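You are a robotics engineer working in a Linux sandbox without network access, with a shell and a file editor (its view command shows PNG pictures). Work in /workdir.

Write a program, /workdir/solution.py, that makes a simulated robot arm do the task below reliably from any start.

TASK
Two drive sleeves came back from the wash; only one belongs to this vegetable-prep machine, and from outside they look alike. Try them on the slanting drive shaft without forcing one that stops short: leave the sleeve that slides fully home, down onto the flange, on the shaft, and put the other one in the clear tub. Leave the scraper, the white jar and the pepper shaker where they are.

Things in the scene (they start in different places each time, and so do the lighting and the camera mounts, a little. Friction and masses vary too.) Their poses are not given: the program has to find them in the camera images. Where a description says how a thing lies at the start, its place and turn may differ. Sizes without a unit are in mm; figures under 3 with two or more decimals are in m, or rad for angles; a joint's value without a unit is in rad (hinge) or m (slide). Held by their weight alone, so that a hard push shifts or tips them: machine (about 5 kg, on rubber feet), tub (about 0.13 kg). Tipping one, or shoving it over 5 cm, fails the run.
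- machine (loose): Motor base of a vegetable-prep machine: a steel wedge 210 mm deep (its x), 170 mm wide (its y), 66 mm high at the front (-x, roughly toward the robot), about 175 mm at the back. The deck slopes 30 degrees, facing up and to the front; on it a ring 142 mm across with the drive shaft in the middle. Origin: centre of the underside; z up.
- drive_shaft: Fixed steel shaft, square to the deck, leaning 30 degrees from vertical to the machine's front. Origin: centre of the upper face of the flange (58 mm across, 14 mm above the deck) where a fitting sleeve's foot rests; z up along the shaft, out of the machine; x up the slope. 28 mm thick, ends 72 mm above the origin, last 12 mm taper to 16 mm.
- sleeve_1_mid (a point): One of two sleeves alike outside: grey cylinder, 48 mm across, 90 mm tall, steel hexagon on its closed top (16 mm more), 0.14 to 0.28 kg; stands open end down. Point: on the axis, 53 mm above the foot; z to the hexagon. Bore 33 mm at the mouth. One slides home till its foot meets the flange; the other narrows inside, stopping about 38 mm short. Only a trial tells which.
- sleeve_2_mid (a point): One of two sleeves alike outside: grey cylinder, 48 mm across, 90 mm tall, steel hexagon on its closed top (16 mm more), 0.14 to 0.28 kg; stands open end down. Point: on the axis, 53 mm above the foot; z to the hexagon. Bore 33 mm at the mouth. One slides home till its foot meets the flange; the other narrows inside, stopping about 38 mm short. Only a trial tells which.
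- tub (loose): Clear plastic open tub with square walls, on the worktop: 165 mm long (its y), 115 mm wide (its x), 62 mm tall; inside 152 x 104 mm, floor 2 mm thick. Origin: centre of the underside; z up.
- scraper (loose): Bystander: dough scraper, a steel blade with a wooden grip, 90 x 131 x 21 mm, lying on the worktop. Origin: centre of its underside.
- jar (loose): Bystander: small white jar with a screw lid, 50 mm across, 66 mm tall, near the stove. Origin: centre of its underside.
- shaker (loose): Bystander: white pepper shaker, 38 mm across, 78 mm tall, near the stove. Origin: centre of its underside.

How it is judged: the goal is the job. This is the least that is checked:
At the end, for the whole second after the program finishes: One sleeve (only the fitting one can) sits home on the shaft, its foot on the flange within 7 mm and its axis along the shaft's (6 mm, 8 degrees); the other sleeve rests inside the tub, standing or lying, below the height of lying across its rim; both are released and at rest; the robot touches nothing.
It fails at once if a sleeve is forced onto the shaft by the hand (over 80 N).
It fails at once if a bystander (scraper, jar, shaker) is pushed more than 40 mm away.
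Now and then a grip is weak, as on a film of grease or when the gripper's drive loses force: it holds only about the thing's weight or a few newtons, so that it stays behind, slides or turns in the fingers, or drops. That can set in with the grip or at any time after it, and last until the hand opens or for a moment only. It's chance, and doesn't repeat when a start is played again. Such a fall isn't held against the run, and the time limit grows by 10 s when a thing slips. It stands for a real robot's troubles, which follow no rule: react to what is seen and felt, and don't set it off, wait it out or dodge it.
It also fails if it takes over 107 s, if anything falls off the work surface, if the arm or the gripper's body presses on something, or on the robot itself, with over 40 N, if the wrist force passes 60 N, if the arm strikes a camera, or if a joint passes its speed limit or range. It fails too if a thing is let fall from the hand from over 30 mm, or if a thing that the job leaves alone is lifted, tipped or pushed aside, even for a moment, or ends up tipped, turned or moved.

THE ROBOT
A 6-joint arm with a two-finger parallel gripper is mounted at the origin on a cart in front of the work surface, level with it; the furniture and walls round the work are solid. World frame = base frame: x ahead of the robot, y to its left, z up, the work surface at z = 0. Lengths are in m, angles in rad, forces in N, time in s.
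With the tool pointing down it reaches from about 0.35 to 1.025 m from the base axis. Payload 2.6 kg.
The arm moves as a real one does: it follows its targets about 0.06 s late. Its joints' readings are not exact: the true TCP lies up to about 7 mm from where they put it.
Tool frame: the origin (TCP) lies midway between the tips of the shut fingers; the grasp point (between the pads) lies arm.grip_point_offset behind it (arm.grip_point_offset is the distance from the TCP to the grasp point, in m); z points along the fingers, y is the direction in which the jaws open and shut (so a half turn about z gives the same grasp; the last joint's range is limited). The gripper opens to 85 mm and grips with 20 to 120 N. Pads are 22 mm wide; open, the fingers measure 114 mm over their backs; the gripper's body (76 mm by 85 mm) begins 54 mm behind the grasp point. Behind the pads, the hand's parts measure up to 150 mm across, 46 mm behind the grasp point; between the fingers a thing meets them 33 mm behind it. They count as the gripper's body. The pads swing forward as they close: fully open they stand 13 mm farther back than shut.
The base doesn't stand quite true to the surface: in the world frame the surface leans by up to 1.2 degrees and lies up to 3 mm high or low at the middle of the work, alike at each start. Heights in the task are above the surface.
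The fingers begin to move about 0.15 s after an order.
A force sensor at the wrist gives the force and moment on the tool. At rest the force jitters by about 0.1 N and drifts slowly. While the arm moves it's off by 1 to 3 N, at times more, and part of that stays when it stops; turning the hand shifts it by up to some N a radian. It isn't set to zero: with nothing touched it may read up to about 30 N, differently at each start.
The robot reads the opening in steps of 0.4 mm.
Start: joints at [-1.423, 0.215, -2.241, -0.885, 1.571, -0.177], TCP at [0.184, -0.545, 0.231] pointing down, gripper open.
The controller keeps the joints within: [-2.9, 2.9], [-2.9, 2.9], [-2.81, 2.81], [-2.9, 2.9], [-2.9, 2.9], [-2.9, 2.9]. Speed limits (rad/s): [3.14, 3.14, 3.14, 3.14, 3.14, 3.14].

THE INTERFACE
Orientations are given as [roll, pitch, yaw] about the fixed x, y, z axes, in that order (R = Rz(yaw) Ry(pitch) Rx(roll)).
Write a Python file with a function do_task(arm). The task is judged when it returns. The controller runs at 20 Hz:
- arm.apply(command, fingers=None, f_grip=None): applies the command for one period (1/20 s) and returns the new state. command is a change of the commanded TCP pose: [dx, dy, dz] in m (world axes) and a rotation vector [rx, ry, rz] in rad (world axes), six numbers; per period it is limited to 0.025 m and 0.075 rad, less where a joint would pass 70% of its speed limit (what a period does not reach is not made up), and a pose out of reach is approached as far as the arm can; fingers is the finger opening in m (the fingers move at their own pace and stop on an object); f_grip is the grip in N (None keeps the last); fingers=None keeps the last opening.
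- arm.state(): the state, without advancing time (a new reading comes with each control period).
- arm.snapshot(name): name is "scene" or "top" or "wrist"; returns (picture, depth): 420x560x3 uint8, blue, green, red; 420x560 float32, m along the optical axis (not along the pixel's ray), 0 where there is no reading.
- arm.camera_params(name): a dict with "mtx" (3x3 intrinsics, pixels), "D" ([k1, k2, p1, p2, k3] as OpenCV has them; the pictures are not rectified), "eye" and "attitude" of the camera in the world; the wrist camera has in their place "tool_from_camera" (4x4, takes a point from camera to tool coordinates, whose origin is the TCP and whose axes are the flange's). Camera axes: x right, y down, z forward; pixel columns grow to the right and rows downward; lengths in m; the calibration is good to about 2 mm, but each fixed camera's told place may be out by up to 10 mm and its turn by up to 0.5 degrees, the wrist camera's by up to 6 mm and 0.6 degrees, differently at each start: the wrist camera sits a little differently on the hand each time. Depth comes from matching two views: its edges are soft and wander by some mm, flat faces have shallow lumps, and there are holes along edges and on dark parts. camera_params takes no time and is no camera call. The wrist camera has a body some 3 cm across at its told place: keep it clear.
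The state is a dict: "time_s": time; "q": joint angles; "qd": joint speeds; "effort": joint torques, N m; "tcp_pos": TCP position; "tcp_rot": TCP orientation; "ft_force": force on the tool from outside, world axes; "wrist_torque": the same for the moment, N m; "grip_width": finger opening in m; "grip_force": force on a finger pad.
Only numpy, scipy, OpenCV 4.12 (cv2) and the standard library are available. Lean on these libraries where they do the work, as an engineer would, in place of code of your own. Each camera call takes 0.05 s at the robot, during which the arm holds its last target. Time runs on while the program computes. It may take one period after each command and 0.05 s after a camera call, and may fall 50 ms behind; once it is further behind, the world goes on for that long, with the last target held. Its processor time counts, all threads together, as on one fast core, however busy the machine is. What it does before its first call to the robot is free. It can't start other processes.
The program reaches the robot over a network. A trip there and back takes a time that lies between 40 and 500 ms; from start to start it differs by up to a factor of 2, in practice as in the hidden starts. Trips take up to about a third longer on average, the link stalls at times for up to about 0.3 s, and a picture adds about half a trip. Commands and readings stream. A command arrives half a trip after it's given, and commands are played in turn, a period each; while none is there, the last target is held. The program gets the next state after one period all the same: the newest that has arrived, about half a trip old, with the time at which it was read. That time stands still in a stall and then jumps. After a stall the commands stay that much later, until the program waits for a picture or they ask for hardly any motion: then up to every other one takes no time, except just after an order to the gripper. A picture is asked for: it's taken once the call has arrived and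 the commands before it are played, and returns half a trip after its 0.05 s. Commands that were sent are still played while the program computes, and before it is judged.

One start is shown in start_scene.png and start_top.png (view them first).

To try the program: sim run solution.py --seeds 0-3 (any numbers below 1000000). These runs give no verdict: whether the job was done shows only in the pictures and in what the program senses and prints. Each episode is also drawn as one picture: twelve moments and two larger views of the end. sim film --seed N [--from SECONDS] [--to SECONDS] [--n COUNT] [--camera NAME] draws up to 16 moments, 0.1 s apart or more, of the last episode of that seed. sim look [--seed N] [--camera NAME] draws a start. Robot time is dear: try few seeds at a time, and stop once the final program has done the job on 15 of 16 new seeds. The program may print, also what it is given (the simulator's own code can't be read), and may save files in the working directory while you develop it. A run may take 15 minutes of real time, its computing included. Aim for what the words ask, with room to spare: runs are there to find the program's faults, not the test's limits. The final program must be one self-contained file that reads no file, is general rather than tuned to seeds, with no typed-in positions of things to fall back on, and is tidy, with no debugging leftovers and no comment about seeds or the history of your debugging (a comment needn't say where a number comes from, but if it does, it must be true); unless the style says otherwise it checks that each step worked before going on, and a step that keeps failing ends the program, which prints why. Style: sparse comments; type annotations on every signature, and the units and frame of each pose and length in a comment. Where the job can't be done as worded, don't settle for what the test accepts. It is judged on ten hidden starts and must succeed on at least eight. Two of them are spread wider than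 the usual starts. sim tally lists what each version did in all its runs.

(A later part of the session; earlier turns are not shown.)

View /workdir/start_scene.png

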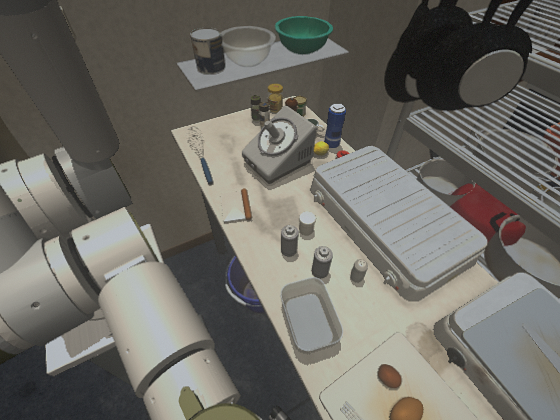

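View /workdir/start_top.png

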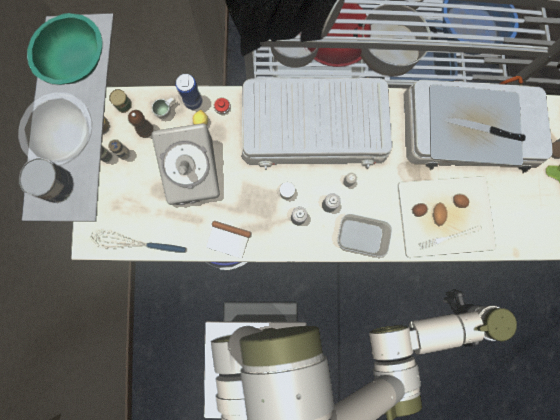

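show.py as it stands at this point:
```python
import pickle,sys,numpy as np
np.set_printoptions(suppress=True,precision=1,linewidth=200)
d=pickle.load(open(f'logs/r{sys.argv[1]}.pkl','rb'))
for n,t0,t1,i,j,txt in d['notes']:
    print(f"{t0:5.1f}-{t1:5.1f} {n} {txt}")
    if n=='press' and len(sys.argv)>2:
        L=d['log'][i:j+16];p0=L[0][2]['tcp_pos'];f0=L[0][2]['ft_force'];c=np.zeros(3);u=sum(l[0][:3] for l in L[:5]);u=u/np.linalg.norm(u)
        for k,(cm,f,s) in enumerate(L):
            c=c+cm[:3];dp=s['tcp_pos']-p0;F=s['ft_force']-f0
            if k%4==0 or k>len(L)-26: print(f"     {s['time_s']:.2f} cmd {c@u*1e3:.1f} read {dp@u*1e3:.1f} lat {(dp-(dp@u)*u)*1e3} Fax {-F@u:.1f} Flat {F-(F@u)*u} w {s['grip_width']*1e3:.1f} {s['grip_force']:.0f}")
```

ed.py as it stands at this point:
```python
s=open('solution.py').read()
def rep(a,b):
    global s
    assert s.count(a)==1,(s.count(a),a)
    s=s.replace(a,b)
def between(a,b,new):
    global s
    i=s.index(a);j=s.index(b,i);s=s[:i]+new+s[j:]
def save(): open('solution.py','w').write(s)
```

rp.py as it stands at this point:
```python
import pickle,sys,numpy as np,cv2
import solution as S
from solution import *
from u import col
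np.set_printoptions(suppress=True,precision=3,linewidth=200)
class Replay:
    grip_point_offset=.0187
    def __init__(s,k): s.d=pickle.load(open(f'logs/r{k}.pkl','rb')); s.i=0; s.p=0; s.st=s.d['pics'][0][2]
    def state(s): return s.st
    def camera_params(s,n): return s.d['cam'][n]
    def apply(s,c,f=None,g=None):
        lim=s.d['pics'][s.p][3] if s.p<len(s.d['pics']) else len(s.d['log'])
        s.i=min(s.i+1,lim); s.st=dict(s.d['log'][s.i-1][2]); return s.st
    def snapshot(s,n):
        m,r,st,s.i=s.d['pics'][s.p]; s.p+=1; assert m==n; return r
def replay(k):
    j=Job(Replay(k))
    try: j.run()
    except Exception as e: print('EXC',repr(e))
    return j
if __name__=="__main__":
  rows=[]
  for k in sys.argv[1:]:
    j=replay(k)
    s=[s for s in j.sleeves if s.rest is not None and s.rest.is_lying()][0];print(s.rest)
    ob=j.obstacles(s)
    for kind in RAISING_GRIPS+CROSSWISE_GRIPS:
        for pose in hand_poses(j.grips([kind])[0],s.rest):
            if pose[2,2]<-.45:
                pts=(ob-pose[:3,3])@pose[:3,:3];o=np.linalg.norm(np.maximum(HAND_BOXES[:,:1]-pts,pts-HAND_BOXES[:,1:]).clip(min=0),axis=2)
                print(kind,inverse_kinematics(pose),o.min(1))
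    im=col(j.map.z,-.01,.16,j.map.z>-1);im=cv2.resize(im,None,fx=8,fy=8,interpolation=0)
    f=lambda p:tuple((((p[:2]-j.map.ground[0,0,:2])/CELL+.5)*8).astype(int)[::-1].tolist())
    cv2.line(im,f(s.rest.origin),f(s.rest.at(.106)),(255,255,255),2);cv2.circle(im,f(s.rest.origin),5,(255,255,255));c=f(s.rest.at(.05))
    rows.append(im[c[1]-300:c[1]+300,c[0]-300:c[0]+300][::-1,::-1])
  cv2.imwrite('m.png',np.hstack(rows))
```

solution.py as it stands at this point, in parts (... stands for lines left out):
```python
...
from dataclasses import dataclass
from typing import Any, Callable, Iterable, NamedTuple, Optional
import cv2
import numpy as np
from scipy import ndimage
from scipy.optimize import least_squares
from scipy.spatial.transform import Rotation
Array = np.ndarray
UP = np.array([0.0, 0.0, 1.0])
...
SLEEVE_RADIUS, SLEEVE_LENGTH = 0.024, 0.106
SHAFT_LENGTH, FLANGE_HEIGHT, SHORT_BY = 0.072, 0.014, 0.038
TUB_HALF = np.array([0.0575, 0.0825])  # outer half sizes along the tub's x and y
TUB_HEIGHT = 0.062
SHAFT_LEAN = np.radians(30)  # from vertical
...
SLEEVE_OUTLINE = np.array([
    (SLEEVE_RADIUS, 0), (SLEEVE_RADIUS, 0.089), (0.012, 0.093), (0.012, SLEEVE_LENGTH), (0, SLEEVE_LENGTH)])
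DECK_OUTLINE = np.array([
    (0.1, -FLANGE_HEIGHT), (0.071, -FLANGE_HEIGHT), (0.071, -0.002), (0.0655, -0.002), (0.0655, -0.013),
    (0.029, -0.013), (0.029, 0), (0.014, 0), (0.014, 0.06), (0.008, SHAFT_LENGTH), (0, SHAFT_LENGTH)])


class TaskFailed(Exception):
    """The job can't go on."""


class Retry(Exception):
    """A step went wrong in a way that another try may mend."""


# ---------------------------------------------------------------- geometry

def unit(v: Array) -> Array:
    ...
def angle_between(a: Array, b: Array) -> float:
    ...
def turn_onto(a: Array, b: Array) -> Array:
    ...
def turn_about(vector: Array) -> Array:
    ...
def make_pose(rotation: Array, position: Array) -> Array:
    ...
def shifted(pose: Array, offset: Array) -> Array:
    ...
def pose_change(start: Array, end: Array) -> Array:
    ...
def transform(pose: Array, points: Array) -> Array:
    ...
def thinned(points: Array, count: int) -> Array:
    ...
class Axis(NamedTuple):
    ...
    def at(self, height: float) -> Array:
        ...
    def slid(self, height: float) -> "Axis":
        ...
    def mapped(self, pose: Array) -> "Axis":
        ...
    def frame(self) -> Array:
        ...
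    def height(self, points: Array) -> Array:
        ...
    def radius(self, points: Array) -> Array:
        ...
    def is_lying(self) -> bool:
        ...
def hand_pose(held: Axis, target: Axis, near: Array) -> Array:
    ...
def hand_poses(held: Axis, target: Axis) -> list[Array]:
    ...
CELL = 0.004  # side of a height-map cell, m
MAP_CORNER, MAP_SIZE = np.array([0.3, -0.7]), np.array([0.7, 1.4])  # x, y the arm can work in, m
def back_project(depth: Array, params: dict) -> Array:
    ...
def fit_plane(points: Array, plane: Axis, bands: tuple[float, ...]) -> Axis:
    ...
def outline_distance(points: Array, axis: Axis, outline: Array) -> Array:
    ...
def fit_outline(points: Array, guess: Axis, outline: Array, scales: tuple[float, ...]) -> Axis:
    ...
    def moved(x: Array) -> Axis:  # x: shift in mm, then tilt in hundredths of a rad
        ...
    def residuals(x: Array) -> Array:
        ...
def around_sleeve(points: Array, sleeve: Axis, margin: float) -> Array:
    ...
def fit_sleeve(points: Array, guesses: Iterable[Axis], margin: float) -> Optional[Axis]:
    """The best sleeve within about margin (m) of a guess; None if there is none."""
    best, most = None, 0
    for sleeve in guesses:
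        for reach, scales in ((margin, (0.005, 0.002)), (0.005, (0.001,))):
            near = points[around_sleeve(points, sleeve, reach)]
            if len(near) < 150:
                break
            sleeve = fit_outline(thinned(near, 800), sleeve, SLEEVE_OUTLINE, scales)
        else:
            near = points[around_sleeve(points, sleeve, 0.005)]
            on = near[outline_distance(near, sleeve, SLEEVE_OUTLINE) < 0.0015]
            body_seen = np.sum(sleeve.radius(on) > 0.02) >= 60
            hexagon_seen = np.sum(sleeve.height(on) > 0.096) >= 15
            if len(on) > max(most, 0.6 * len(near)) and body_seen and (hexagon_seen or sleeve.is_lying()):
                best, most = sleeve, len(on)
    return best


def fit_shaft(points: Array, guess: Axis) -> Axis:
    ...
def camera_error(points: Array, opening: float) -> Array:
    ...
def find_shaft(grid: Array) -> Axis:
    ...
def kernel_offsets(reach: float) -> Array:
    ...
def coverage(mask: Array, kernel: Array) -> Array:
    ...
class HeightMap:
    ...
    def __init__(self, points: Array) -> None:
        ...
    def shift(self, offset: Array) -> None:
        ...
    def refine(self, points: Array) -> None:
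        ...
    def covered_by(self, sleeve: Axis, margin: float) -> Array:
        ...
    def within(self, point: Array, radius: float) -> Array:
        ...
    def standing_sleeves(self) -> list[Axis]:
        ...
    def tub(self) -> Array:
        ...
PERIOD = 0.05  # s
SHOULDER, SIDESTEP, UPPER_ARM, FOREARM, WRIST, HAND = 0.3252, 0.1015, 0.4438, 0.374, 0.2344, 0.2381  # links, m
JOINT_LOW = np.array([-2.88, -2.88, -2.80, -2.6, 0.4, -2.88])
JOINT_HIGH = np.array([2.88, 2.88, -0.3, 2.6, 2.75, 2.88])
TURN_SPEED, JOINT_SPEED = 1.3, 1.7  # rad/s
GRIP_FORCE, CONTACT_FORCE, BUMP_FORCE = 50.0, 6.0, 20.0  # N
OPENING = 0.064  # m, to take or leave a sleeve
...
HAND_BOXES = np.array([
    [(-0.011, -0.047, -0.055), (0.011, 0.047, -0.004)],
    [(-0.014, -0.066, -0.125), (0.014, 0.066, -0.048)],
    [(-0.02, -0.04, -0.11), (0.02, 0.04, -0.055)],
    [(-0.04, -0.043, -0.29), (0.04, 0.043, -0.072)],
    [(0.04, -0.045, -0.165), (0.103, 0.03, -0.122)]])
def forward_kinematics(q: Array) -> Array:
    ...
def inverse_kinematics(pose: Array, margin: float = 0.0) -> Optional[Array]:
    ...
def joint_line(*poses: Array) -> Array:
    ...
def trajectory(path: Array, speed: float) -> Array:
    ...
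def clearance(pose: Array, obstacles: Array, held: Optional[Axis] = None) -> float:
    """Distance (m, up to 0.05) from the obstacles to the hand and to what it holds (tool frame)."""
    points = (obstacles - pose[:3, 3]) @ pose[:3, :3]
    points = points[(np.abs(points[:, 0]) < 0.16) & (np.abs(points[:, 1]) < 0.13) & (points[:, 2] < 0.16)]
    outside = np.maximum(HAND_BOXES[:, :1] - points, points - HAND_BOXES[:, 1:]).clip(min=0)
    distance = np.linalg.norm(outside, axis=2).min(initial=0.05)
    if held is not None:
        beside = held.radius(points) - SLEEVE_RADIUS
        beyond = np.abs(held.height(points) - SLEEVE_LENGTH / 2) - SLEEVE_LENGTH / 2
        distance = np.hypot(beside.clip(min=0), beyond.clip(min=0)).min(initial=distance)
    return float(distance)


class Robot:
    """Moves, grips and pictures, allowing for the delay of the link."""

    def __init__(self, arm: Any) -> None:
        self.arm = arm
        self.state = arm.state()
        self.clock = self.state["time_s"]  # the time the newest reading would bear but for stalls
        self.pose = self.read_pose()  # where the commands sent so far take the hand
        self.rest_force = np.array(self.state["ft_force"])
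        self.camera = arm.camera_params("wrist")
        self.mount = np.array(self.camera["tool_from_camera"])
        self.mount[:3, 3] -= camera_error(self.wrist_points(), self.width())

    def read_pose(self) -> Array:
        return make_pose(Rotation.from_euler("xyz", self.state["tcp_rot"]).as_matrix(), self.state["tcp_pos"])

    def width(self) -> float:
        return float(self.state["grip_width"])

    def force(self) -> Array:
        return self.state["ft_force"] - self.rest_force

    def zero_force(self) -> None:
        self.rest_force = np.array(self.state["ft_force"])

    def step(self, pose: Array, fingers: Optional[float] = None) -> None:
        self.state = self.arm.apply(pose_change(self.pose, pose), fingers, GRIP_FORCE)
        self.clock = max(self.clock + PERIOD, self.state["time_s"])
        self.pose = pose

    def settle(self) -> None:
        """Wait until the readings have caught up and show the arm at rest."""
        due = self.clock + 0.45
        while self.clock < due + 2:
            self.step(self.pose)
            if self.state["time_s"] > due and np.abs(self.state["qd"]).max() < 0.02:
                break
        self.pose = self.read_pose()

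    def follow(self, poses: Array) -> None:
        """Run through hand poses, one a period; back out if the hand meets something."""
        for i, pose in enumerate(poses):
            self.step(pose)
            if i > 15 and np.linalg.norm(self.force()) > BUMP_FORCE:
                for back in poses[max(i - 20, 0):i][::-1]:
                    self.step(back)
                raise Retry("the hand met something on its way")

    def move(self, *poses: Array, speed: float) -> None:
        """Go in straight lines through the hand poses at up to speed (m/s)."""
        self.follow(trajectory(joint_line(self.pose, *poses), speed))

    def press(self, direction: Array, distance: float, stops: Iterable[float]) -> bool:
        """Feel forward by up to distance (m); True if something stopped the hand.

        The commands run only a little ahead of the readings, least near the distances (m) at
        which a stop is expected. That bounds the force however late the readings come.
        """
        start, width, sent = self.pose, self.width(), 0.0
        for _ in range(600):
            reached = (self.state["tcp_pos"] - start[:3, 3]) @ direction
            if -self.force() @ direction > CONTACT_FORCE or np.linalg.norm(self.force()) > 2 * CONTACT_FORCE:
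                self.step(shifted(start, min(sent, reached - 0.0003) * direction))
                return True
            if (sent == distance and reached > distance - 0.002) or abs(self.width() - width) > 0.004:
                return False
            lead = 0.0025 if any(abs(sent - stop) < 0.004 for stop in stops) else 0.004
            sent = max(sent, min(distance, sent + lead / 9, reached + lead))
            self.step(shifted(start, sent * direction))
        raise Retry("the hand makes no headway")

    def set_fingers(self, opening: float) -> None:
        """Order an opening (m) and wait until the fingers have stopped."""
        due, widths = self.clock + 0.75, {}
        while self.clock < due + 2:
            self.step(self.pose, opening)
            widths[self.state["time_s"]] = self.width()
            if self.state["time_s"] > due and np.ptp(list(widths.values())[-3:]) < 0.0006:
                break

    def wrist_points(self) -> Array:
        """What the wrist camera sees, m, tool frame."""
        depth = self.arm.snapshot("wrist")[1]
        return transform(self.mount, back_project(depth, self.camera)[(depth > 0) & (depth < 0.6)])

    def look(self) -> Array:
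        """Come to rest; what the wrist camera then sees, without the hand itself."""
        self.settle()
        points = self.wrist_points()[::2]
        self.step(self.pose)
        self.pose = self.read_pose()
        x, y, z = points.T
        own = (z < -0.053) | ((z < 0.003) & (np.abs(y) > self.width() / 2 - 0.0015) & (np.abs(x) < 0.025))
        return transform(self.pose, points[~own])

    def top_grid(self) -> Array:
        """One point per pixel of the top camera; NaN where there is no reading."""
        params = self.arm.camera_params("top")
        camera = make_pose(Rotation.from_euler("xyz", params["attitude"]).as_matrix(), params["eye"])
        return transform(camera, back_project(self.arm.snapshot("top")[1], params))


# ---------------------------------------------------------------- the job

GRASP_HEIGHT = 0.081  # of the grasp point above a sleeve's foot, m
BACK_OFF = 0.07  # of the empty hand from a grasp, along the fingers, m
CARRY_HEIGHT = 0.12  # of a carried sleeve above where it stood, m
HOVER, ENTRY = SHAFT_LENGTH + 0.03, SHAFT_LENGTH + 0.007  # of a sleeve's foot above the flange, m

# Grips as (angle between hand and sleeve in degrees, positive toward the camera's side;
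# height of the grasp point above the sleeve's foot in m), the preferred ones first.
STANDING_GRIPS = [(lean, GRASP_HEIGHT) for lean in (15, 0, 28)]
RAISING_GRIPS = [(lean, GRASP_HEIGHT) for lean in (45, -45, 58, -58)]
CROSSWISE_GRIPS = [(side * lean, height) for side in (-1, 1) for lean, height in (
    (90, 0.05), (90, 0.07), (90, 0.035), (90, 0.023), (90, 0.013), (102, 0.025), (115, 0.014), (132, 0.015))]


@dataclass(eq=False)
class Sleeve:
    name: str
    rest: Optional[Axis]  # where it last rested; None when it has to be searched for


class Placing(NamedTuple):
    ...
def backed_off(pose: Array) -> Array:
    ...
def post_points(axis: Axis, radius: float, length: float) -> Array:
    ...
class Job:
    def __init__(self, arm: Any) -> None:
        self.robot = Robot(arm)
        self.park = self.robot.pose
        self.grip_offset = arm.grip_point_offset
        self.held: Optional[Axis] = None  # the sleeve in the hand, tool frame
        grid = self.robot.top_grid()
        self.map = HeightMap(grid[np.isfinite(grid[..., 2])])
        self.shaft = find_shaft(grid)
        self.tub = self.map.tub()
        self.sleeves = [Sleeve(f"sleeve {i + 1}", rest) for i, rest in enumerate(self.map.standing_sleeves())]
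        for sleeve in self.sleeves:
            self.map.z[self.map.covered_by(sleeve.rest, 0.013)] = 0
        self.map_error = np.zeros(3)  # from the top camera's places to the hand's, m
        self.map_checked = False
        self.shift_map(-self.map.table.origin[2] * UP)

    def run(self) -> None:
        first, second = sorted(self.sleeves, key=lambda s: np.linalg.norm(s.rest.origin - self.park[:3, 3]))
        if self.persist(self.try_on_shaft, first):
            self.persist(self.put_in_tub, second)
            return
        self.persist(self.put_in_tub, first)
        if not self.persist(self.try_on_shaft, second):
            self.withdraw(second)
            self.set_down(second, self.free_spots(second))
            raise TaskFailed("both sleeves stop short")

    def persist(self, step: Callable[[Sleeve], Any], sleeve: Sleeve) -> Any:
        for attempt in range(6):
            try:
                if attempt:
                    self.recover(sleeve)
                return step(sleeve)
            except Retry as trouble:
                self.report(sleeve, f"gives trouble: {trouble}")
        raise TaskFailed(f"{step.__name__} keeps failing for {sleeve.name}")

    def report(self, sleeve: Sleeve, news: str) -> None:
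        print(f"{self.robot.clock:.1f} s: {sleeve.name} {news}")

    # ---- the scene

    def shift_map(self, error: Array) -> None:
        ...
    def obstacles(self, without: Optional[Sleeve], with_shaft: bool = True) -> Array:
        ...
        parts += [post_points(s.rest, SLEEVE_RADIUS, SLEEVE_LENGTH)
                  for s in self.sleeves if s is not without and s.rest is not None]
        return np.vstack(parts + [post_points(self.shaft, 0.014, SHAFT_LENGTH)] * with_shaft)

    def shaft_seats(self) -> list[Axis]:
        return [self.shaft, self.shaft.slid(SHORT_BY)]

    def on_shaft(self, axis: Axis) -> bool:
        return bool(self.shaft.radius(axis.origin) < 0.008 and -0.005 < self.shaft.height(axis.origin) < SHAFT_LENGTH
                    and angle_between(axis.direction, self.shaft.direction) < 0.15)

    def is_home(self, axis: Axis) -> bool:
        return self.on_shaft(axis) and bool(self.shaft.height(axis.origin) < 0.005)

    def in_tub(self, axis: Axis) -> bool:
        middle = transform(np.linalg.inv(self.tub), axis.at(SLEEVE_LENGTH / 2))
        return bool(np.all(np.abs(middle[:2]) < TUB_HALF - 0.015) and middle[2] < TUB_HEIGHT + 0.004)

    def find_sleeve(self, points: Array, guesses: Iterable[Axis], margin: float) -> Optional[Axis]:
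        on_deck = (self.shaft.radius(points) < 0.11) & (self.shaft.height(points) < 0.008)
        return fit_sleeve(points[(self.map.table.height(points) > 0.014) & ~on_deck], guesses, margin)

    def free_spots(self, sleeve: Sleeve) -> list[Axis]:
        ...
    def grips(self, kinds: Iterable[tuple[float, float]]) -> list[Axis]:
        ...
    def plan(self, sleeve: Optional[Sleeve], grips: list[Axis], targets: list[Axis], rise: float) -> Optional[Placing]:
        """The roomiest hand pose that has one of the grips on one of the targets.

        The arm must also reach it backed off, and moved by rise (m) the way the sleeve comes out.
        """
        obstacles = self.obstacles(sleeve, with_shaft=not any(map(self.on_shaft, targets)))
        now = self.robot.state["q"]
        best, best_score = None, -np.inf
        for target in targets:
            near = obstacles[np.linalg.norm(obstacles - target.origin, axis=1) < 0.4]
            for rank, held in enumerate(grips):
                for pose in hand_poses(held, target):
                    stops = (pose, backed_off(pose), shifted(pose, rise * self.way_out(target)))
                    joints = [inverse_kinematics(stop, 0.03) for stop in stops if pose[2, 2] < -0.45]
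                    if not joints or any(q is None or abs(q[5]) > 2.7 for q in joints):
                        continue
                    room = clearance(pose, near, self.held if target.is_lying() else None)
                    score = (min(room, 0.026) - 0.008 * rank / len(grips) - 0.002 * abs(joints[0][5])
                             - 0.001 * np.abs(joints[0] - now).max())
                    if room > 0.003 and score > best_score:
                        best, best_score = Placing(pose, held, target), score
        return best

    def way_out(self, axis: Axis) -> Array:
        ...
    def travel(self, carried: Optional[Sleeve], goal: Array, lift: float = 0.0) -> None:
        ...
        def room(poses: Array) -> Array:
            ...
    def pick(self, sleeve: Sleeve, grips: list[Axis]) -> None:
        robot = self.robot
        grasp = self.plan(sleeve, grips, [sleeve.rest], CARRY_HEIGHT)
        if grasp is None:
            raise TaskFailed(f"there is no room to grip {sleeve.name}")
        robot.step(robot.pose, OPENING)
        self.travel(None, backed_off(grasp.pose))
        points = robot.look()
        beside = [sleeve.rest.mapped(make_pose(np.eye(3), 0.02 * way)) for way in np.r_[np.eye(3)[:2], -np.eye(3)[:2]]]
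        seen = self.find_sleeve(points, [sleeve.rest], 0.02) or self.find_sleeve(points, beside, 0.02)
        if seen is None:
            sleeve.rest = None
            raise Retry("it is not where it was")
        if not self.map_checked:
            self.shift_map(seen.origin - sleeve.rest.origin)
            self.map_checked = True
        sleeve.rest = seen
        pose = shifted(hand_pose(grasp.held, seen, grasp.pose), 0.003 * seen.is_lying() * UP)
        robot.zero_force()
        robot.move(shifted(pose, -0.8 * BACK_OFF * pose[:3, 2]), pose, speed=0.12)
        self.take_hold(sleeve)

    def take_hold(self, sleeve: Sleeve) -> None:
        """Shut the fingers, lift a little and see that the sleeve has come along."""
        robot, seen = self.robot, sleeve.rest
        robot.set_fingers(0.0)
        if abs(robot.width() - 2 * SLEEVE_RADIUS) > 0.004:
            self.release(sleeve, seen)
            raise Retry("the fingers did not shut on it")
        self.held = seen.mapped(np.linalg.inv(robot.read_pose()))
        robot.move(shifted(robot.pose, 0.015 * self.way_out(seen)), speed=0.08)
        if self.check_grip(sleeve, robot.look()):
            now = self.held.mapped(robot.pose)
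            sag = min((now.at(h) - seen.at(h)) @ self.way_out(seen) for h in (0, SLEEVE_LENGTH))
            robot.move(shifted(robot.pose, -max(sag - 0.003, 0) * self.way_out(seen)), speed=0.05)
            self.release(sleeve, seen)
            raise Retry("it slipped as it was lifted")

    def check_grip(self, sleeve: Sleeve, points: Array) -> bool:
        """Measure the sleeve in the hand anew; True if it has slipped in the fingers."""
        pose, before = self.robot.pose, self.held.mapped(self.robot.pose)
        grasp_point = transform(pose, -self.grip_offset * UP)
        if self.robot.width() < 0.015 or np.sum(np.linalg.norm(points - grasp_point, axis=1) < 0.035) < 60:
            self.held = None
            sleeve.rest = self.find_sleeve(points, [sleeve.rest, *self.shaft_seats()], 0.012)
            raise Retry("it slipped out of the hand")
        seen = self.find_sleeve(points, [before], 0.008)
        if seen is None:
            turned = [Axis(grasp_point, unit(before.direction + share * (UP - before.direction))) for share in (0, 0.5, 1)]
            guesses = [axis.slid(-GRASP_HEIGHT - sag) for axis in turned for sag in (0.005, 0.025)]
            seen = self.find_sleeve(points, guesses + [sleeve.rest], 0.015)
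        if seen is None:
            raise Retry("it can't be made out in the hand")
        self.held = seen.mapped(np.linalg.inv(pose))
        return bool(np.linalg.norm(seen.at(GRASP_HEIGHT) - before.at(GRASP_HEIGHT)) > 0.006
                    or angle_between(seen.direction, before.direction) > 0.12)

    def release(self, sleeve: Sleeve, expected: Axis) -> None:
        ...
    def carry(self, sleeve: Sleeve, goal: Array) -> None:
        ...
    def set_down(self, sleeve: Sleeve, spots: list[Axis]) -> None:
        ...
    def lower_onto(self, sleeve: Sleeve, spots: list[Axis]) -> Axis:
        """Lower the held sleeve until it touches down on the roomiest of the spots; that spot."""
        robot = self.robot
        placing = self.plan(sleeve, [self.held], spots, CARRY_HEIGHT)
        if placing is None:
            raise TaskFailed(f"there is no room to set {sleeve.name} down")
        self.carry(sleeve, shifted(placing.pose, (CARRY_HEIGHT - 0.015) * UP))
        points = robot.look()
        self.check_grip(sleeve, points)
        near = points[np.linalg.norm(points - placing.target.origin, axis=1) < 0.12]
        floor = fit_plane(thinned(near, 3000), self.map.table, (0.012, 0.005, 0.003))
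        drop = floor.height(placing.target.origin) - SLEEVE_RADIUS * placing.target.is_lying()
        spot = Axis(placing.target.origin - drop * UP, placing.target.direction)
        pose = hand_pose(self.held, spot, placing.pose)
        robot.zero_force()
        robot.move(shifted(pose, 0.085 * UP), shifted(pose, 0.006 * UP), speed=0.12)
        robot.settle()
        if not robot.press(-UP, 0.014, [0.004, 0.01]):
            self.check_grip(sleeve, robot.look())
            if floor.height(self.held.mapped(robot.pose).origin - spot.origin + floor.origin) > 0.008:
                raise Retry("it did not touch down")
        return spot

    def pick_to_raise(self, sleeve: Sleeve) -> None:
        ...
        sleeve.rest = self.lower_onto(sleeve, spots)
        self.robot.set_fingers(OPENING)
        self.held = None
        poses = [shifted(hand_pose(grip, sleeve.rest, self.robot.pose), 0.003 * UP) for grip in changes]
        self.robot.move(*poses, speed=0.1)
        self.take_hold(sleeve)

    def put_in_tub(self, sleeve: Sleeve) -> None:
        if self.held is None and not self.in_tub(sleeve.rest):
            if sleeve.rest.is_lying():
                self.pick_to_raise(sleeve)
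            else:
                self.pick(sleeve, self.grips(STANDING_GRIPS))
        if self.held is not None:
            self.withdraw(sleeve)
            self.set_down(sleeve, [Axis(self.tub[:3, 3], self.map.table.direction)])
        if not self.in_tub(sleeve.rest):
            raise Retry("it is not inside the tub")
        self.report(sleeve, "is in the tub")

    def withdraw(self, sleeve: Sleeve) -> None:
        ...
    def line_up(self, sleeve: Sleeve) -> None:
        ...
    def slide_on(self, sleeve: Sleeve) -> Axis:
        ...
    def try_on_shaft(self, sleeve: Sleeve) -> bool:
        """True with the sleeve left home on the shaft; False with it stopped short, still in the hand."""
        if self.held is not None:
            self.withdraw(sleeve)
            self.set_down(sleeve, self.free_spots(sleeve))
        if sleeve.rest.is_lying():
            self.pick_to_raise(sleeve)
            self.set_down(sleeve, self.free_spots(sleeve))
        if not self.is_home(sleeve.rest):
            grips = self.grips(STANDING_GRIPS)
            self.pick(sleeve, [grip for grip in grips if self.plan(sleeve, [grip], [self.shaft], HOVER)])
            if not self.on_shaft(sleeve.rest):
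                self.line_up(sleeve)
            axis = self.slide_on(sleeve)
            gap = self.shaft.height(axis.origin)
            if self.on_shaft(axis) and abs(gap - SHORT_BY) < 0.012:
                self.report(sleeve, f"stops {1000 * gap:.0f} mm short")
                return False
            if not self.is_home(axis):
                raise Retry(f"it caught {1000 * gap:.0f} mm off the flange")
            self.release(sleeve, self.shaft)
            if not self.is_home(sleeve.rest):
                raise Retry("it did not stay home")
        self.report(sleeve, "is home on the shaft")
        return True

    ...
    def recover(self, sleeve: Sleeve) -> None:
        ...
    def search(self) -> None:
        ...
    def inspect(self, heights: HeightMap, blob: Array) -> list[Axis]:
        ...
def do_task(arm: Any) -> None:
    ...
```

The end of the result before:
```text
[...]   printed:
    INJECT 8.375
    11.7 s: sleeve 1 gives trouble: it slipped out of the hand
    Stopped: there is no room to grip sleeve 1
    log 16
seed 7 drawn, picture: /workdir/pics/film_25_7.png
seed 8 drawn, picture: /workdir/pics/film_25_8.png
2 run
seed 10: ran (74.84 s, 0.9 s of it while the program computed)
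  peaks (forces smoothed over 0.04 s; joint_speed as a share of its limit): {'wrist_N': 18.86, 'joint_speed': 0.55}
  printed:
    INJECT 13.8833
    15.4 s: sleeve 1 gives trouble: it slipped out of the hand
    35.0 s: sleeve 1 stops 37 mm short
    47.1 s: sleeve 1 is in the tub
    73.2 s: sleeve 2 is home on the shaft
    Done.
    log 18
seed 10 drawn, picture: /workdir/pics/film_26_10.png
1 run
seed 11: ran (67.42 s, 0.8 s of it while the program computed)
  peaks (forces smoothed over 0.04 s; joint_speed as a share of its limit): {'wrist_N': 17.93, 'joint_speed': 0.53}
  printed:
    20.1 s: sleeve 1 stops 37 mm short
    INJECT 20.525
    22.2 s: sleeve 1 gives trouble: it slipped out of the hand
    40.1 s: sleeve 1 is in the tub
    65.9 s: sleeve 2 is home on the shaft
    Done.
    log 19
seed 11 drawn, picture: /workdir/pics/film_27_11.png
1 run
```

```bash
cd /workdir; python3 show.py 18 | cut -c1-150 | head -20;python3 show.py 19 | cut -c1-150 | sed -n 8,24p; python3 rp.py 16 | grep -v None; python3 -c "
import cv2,numpy as np,pickle
a=[pickle.load(open(f'logs/r{k}.pkl','rb'))['pics'] for k in (17,16,18,19)]
w=[[p[1][0] for p in x if p[0]=='wrist'] for x in a]
cv2.imwrite('m2.png',np.vstack([cv2.imread('pics/film_25_7.png')[:,:1120],np.hstack([w[1][-1],w[2][5]])]))"
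```

View /workdir/m2.png

```text
  1.0-  3.0 travel 
  7.4-  7.4 check_grip False grasp [ -0.2  -0.3 -18.7] dir [-0.257 -0.002 -0.966] vs shaft [-104.3 -369.8  -38.3] [ -70.9 -362.4] shaft [567.9 240.9 1
  0.9-  7.4 pick 
  7.4- 10.1 travel 
 11.1- 11.1 check_grip False grasp [ -0.3  -0.3 -18.8] dir [-0.257 -0.003 -0.966] vs shaft [ -0.4   0.4 102.1] [-0.4  0.5] shaft [567.9 240.9 137.1]
 12.8- 12.8 check_grip False grasp [ -0.3  -0.3 -18.7] dir [-0.255 -0.    -0.967] vs shaft [-0.6 -0.6 78.3] [-0.3 -0.7] shaft [563.5 245.5 133.9]
  7.4- 13.3 line_up 
 13.3- 14.4 press False
 15.4- 15.5 check_grip exc empty
 15.5- 17.4 recover 
 17.5- 18.8 travel 
 23.4- 23.4 check_grip False grasp [ -0.4  -0.4 -17.6] dir [-0.167 -0.004 -0.986] vs shaft [ 2.1 -0.6 53. ] [-19.3  -0.8] shaft [563.6 245.2 134. ]
 17.4- 23.4 pick 
 23.4- 24.5 travel 
 25.6- 25.6 check_grip False grasp [ -0.2  -0.2 -17.6] dir [-0.143 -0.003 -0.99 ] vs shaft [ -1.4  -1.7 102.2] [ 0.3 -1.2] shaft [563.6 245.2 134. ]
 27.2- 27.2 check_grip False grasp [ -0.4  -0.2 -17.5] dir [-0.146  0.    -0.989] vs shaft [-0.1  0.4 78.8] [-0.2  0.1] shaft [563.8 245.2 133.6]
 23.4- 27.8 line_up 
 27.8- 33.9 press True
 35.0- 35.0 check_grip False grasp [ -0.3  -0.2 -17.6] dir [-0.124  0.001 -0.992] vs shaft [-0.6 -0.3 37.4] [ 0.7 -0.1] shaft [563.7 245.  133.9]
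 37.0- 37.0 check_grip False grasp [ -0.3  -0.2 -17.5] dir [-0.145  0.001 -0.989] vs shaft [  0.6   0.1 103.2] [0.5 0.1] shaft [563.7 245.  133.9]
 13.5- 19.2 press True
 20.1- 20.1 check_grip False grasp [ -0.4  -0.1 -18.2] dir [-0.24  -0.008 -0.971] vs shaft [ 0.  -0.2 37.4] [0.9 0.2] shaft [610.2 266.8 132.5]
 22.2- 22.2 check_grip exc empty
 20.1- 22.2 withdraw 
 22.2- 22.2 recover 
 22.3- 23.3 travel 
 27.6- 27.6 check_grip False grasp [  0.3  -0.1 -19. ] dir [-0.182  0.008 -0.983] vs shaft [ 2.  -2.1 54.5] [-21.8   4.7] shaft [610.2 266.8 132.5]
 22.2- 27.6 pick 
 29.4- 29.4 check_grip False grasp [  0.5  -0.  -19. ] dir [-0.23  -0.003 -0.973] vs shaft [  7.8  -4.4 104.9] [-19.6   1.7] shaft [610.2 266.8 132.5]
 27.6- 29.4 withdraw 
 29.4- 33.4 travel 
 34.3- 34.3 check_grip False grasp [  0.6  -0.1 -19. ] dir [-0.241 -0.006 -0.97 ] vs shaft [ -77.9 -604.8  -72.4] [ -42.6 -612.2] shaft [610.2 266.8 1
 36.0- 37.5 press True
 37.5- 40.1 release Axis(origin=array([ 0.5598, -0.346 ,  0.0072]), direction=array([0.0102, 0.0211, 0.9997])) gap -0.1617715002181931 tub [ 0.0029 -0
 29.4- 40.1 set_down 
 40.2- 41.3 travel 
 45.7- 45.7 check_grip False grasp [  0.2  -0.  -20.4] dir [-0.264 -0.004 -0.965] vs shaft [-254.5 -409.8  -48.7] [-219.3 -417.6] shaft [610.2 266.8 1
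11.7 s: sleeve 1 gives trouble: it slipped out of the hand
EXC TaskFailed('there is no room to grip sleeve 1')
Axis(origin=array([ 0.541, -0.163,  0.026]), direction=array([ 0.981, -0.196,  0.002]))
(-45, 0.081) [-0.391  0.909 -1.403  0.032  1.433 -0.137] [0.    0.    0.    0.    0.002]
(-58, 0.081) [-0.401  0.817 -1.66  -0.36   1.462 -0.173] [0. 0. 0. 0. 0.]
(-90, 0.05) [-0.45   0.853 -2.189 -1.474  1.569 -0.254] [0.    0.    0.    0.    0.016]
(-90, 0.07) [-0.442  0.86  -2.133 -1.424  1.569 -0.246] [0.    0.    0.    0.    0.013]
(-90, 0.035) [-0.457  0.85  -2.23  -1.512  1.57  -0.26 ] [0.    0.    0.    0.    0.017]
(-90, 0.023) [-0.462  0.848 -2.263 -1.543  1.57  -0.265] [0.    0.    0.    0.    0.019]
(-90, 0.013) [-0.467  0.848 -2.29  -1.57   1.57  -0.27 ] [0.    0.    0.    0.    0.022]
(-102, 0.025) [-0.483  1.012 -2.321 -1.967  1.628 -0.281] [0.    0.    0.    0.    0.029]
(90, 0.023) [-0.462  0.848 -2.263 -1.543  1.57   2.876] [0.   0.   0.   0.   0.04]
(90, 0.013) [-0.467  0.848 -2.29  -1.57   1.57   2.872] [0.    0.    0.    0.    0.048]
(102, 0.025) [-0.483  1.012 -2.321 -1.967  1.628  2.861] [0.    0.    0.    0.    0.052]
```

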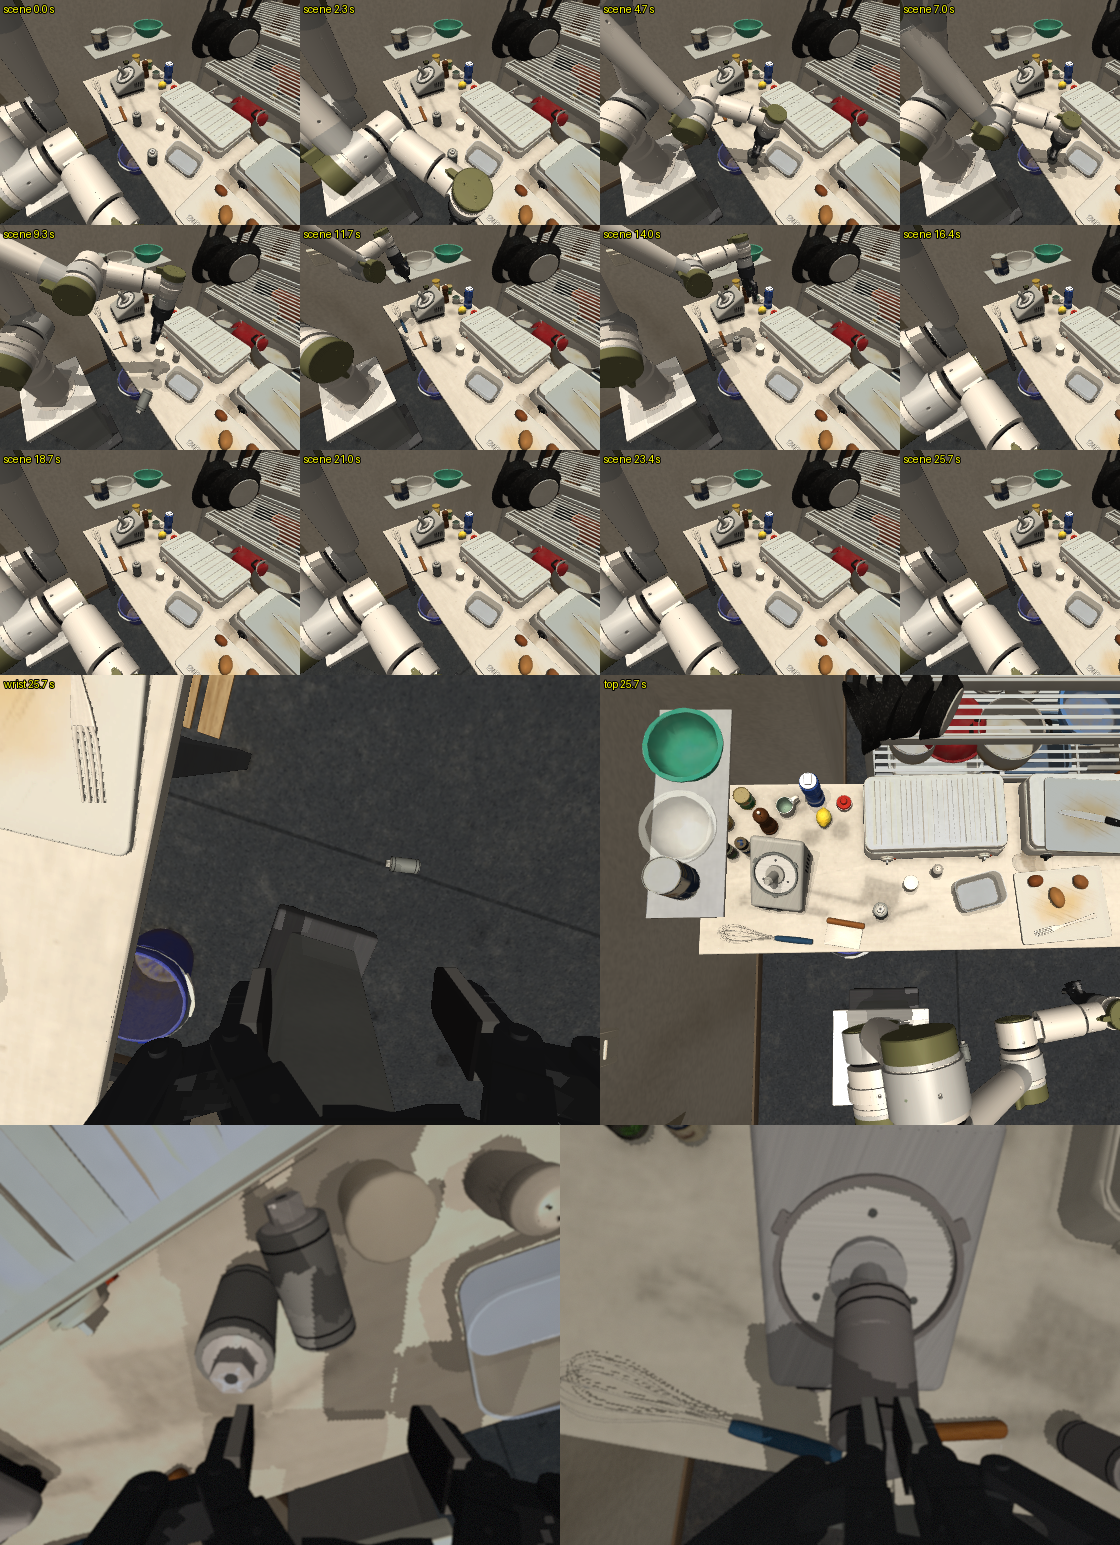

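```bash
cd /workdir; cat > e7.py <<'E'
from ed import *
rep('''class Retry(Exception):''','''class NoRoom(TaskFailed):
    """A sleeve is hemmed in."""


class Retry(Exception):''')
rep('raise TaskFailed(f"there is no room to grip','raise NoRoom(f"there is no room to grip')
rep('''when it has to be searched for
''','''when it has to be searched for
    fits: Optional[bool] = None  # None until it has been tried
''')
between("    def run(self)","    def persist",'''    def run(self) -> None:
        first, second = sorted(self.sleeves, key=lambda s: np.linalg.norm(s.rest.origin - self.park[:3, 3]))
        try:
            self.deal_with(first, second)
        except NoRoom as trouble:
            self.report(first, f"has to wait: {trouble}")
            self.deal_with(second, first)
            self.deal_with(first, second)
        else:
            self.deal_with(second, first)

    def deal_with(self, sleeve: Sleeve, other: Sleeve) -> None:
        if sleeve.fits is None and not other.fits:
            sleeve.fits = self.persist(self.try_on_shaft, sleeve)
        if sleeve.fits is False and other.fits is False:
            self.put_aside(sleeve)
            raise TaskFailed("both sleeves stop short")
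        if not sleeve.fits:
            self.persist(self.put_in_tub, sleeve)

''')
between("    def on_shaft(self","    def in_tub",'''    def on_shaft(self, axis: Axis) -> bool:
        """Whether a sleeve is over the shaft; one that stops short hangs crooked when let go."""
        return bool(self.shaft.radius(axis.origin) < 0.012 and -0.005 < self.shaft.height(axis.origin) < SHAFT_LENGTH
                    and angle_between(axis.direction, self.shaft.direction) < 0.55)

    def is_home(self, axis: Axis) -> bool:
        return bool(np.linalg.norm(axis.origin - self.shaft.origin) < 0.005
                    and angle_between(axis.direction, self.shaft.direction) < 0.1)

''')
rep('''        self.held: Optional[Axis] = None  # the sleeve in the hand, tool frame
''','''        self.held: Optional[Axis] = None  # the sleeve in the hand, tool frame
        self.has_slipped = False  # since the fingers last shut
''')
rep('''        self.held = seen.mapped(np.linalg.inv(robot.read_pose()))
''','''        self.held, self.has_slipped = seen.mapped(np.linalg.inv(robot.read_pose())), False
''')
rep('''        return bool(np.linalg.norm(seen.at(GRASP_HEIGHT) - before.at(GRASP_HEIGHT)) > 0.006
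                    or angle_between(seen.direction, before.direction) > 0.12)
''','''        slipped = bool(np.linalg.norm(seen.at(GRASP_HEIGHT) - before.at(GRASP_HEIGHT)) > 0.006
                       or angle_between(seen.direction, before.direction) > 0.12)
        if slipped:
            self.has_slipped = True
            self.report(sleeve, "has shifted in the fingers")
        return slipped
''')
rep('''            if floor.height(self.held.mapped(robot.pose).origin - spot.origin + floor.origin) > 0.008:''',
'''            if self.held.mapped(robot.pose).origin[2] - spot.origin[2] > 0.008:''')
rep('''        if self.held is not None:
            self.withdraw(sleeve)
            self.set_down(sleeve, self.free_spots(sleeve))
        if sleeve.rest.is_lying():
            self.pick_to_raise(sleeve)
            self.set_down(sleeve, self.free_spots(sleeve))
''','''        self.put_aside(sleeve)
        if sleeve.rest.is_lying():
            self.pick_to_raise(sleeve)
            self.put_aside(sleeve)
''')
rep('''            if not self.on_shaft(sleeve.rest):
                self.line_up(sleeve)
''','''            self.withdraw(sleeve)
            self.line_up(sleeve)
''')
rep('''mm short")
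                return False
''','''mm short")
                return False
''')
rep('''    def put_in_tub(self, sleeve: Sleeve) -> None:
''','''    def put_aside(self, sleeve: Sleeve) -> None:
        """If the sleeve is in the hand, stand it on the worktop."""
        if self.held is not None:
            self.withdraw(sleeve)
            self.set_down(sleeve, self.free_spots(sleeve))

    def put_in_tub(self, sleeve: Sleeve) -> None:
        if self.held is not None and self.has_slipped and self.is_seated(self.held.mapped(self.robot.pose)):
            self.release(sleeve, self.held.mapped(self.robot.pose))  # take a fresh grip while the shaft bears it
''')
rep('''    def in_tub(self''','''    def stops_short(self, axis: Axis) -> bool:
        return self.on_shaft(axis) and bool(abs(self.shaft.height(axis.origin) - SHORT_BY) < 0.012)

    def in_tub(self''')
rep("self.is_seated(","self.stops_short(")
rep("if self.on_shaft(axis) and abs(gap - SHORT_BY) < 0.012:","if self.stops_short(axis):")
between("                    room = clearance(pose, near","        return best\n\n    def way_out",'''                    cost = (0.008 * rank / len(grips) + 0.002 * abs(joints[0][5])
                            + 0.001 * np.abs(joints[0] - now).max())
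                    room = 0.026  # more than this is worth nothing
                    for stop in stops[::2]:
                        if room > 0.003 and room - cost > best_score:
                            room = min(room, clearance(stop, near, self.held if target.is_lying() else None))
                    if room > 0.003 and room - cost > best_score:
                        best, best_score = Placing(pose, held, target), room - cost
''')
save()
E
python3 e7.py; cat > t3.py <<'E'
from rp import *
import glob,time
for k in range(20):
    r=Replay(k);j=Job(r);m=HeightMap((lambda g:g[np.isfinite(g[...,2])])(Robot.top_grid(type('X',(),{'arm':type('A',(),{'camera_params':lambda s,n:r.d['cam'][n],'snapshot':lambda s,n:r.d['pics'][1][1]})()})())))
    radius = np.linalg.norm(kernel_offsets(0.05), axis=-1)
    score = (coverage((m.z > 0.075) & (m.z < 0.12), radius < 0.02)- coverage(m.z > 0.075, (radius > 0.034) & (radius < 0.044)))
    score[np.abs(ndimage.maximum_filter(m.z, 5) - SLEEVE_LENGTH) > 0.018] = 0
    out=[]
    for _ in range(3):
        p=m.ground.reshape(-1,3)[score.argmax()];out.append(f"{score.max():.2f}@{p[:2]}");score[m.within(p,.045)]=0
    rim = ndimage.binary_dilation((m.z > 0.028) & (m.z < 0.075));S=[]
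    for yaw in np.radians(np.arange(-90, 90, 7.5)):
        outside = (np.abs(kernel_offsets(0.105) @ turn_about(yaw*UP)[:2, :2]) - TUB_HALF).max(axis=-1)
        S.append(coverage(rim, np.abs(outside + 0.004) < 0.005) - coverage(m.z > 0.022, outside < -0.022))
    S=np.max(S,0);a=S.max();S[m.within(j.tub[:3,3],.06)]=0
    print(k,*out,f"tub {a:.2f} next {S.max():.2f}",m.ground.reshape(-1,3)[S.argmax()][:2],j.shaft.origin[:2],np.degrees(np.arctan2(-j.shaft.direction[1],-j.shaft.direction[0])).round())
j.map.z[:]=0;j.sleeves=[]
print("shaft reach: leans feasible")
for x in (.46,.49,.52,.6,.72):
    print(x,[[''.join(str(int(bool(j.plan(None,[g],[sh],HOVER)))) for g in j.grips(STANDING_GRIPS)) for sh in [Axis(np.array([x,y,.133]),np.array([-.5*np.cos(a),-.5*np.sin(a),.866])) for a in (-.5,0,.5)] if not setattr(j,'shaft',sh)] for y in (.05,.2,.36)])
print("sleeve reach")
for x in (.35,.37,.4,.65):
    print(x,[''.join(str(int(bool(j.plan(None,[g],[Axis(np.array([x,y,0]),UP)],CARRY_HEIGHT)))) for g in j.grips(STANDING_GRIPS)) for y in (-.5,-.2,0,.1)])
E
python3 t3.py
```

```text
0 1.00@[ 0.4  -0.18] 1.00@[ 0.432 -0.092] 0.57@[0.524 0.268] tub 0.66 next 0.42 [ 0.588 -0.148] [0.584 0.21 ] 3.0
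1 1.00@[0.476 0.   ] 0.96@[ 0.544 -0.184] 0.66@[ 0.904 -0.676] tub 0.63 next 0.58 [ 0.608 -0.324] [0.596 0.171] 13.0
2 1.00@[ 0.576 -0.084] 0.96@[ 0.42  -0.244] 0.60@[ 0.688 -0.684] tub 0.57 next 0.48 [ 0.616 -0.184] [0.532 0.225] -11.0
3 0.99@[0.516 0.   ] 0.88@[ 0.528 -0.196] 0.60@[ 0.888 -0.684] tub 0.67 next 0.46 [ 0.588 -0.308] [0.561 0.282] -15.0
4 1.00@[ 0.456 -0.144] 0.91@[ 0.54  -0.172] 0.57@[0.684 0.012] tub 0.74 next 0.61 [ 0.612 -0.204] [0.604 0.246] 0.0
5 1.00@[ 0.496 -0.132] 0.94@[ 0.436 -0.232] 0.64@[ 0.672 -0.684] tub 0.67 next 0.55 [ 0.592 -0.14 ] [0.526 0.281] -8.0
6 1.00@[ 0.472 -0.1  ] 0.93@[0.596 0.028] 0.60@[ 0.912 -0.676] tub 0.68 next 0.51 [ 0.612 -0.208] [0.619 0.244] -1.0
7 1.00@[ 0.54  -0.052] 0.96@[ 0.424 -0.224] 0.61@[0.548 0.152] tub 0.64 next 0.48 [ 0.624 -0.436] [0.601 0.217] 8.0
8 1.00@[ 0.412 -0.252] 1.00@[ 0.472 -0.004] 0.60@[0.52  0.272] tub 0.58 next 0.45 [ 0.628 -0.28 ] [0.589 0.323] -9.0
9 0.93@[ 0.444 -0.18 ] 0.93@[ 0.584 -0.128] 0.60@[ 0.904 -0.412] tub 0.68 next 0.48 [0.796 0.268] [0.586 0.287] 9.0
10 1.00@[ 0.54  -0.052] 0.96@[ 0.424 -0.224] 0.61@[0.548 0.152] tub 0.64 next 0.48 [ 0.624 -0.436] [0.601 0.217] 8.0
11 0.93@[ 0.444 -0.18 ] 0.93@[ 0.584 -0.128] 0.60@[ 0.904 -0.412] tub 0.68 next 0.48 [0.796 0.268] [0.586 0.287] 9.0
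12 1.00@[ 0.412 -0.252] 1.00@[ 0.472 -0.004] 0.60@[0.52  0.272] tub 0.58 next 0.45 [ 0.628 -0.28 ] [0.589 0.323] -9.0
13 1.00@[ 0.412 -0.252] 1.00@[ 0.472 -0.004] 0.60@[0.52  0.272] tub 0.58 next 0.45 [ 0.628 -0.28 ] [0.589 0.323] -9.0
14 0.93@[ 0.444 -0.18 ] 0.93@[ 0.584 -0.128] 0.60@[ 0.904 -0.412] tub 0.68 next 0.48 [0.796 0.268] [0.586 0.287] 9.0
15 1.00@[ 0.54  -0.052] 0.96@[ 0.424 -0.224] 0.61@[0.548 0.152] tub 0.64 next 0.48 [ 0.624 -0.436] [0.601 0.217] 8.0
16 0.93@[ 0.444 -0.18 ] 0.93@[ 0.584 -0.128] 0.60@[ 0.904 -0.412] tub 0.68 next 0.48 [0.796 0.268] [0.586 0.287] 9.0
17 1.00@[ 0.412 -0.252] 1.00@[ 0.472 -0.004] 0.60@[0.52  0.272] tub 0.58 next 0.45 [ 0.628 -0.28 ] [0.589 0.323] -9.0
18 1.00@[ 0.5   -0.116] 0.99@[ 0.436 -0.032] 0.60@[ 0.9 -0.4] tub 0.66 next 0.54 [ 0.608 -0.328] [0.566 0.248] 12.0
19 1.00@[ 0.388 -0.3  ] 0.99@[ 0.384 -0.156] 0.59@[0.672 0.016] tub 0.60 next 0.47 [ 0.6   -0.188] [0.599 0.262] -13.0
shaft reach: leans feasible
0.46 [['101', '001', '001'], ['111', '101', '101'], ['111', '111', '111']]
0.49 [['101', '001', '101'], ['111', '101', '101'], ['111', '111', '111']]
0.52 [['101', '101', '101'], ['111', '101', '101'], ['111', '111', '111']]
0.6 [['111', '111', '111'], ['111', '111', '111'], ['111', '111', '111']]
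0.72 [['111', '111', '111'], ['111', '111', '111'], ['111', '111', '111']]
sleeve reach
0.35 ['111', '101', '101', '101']
0.37 ['111', '111', '101', '101']
0.4 ['111', '111', '101', '111']
0.65 ['111', '111', '111', '111']
```

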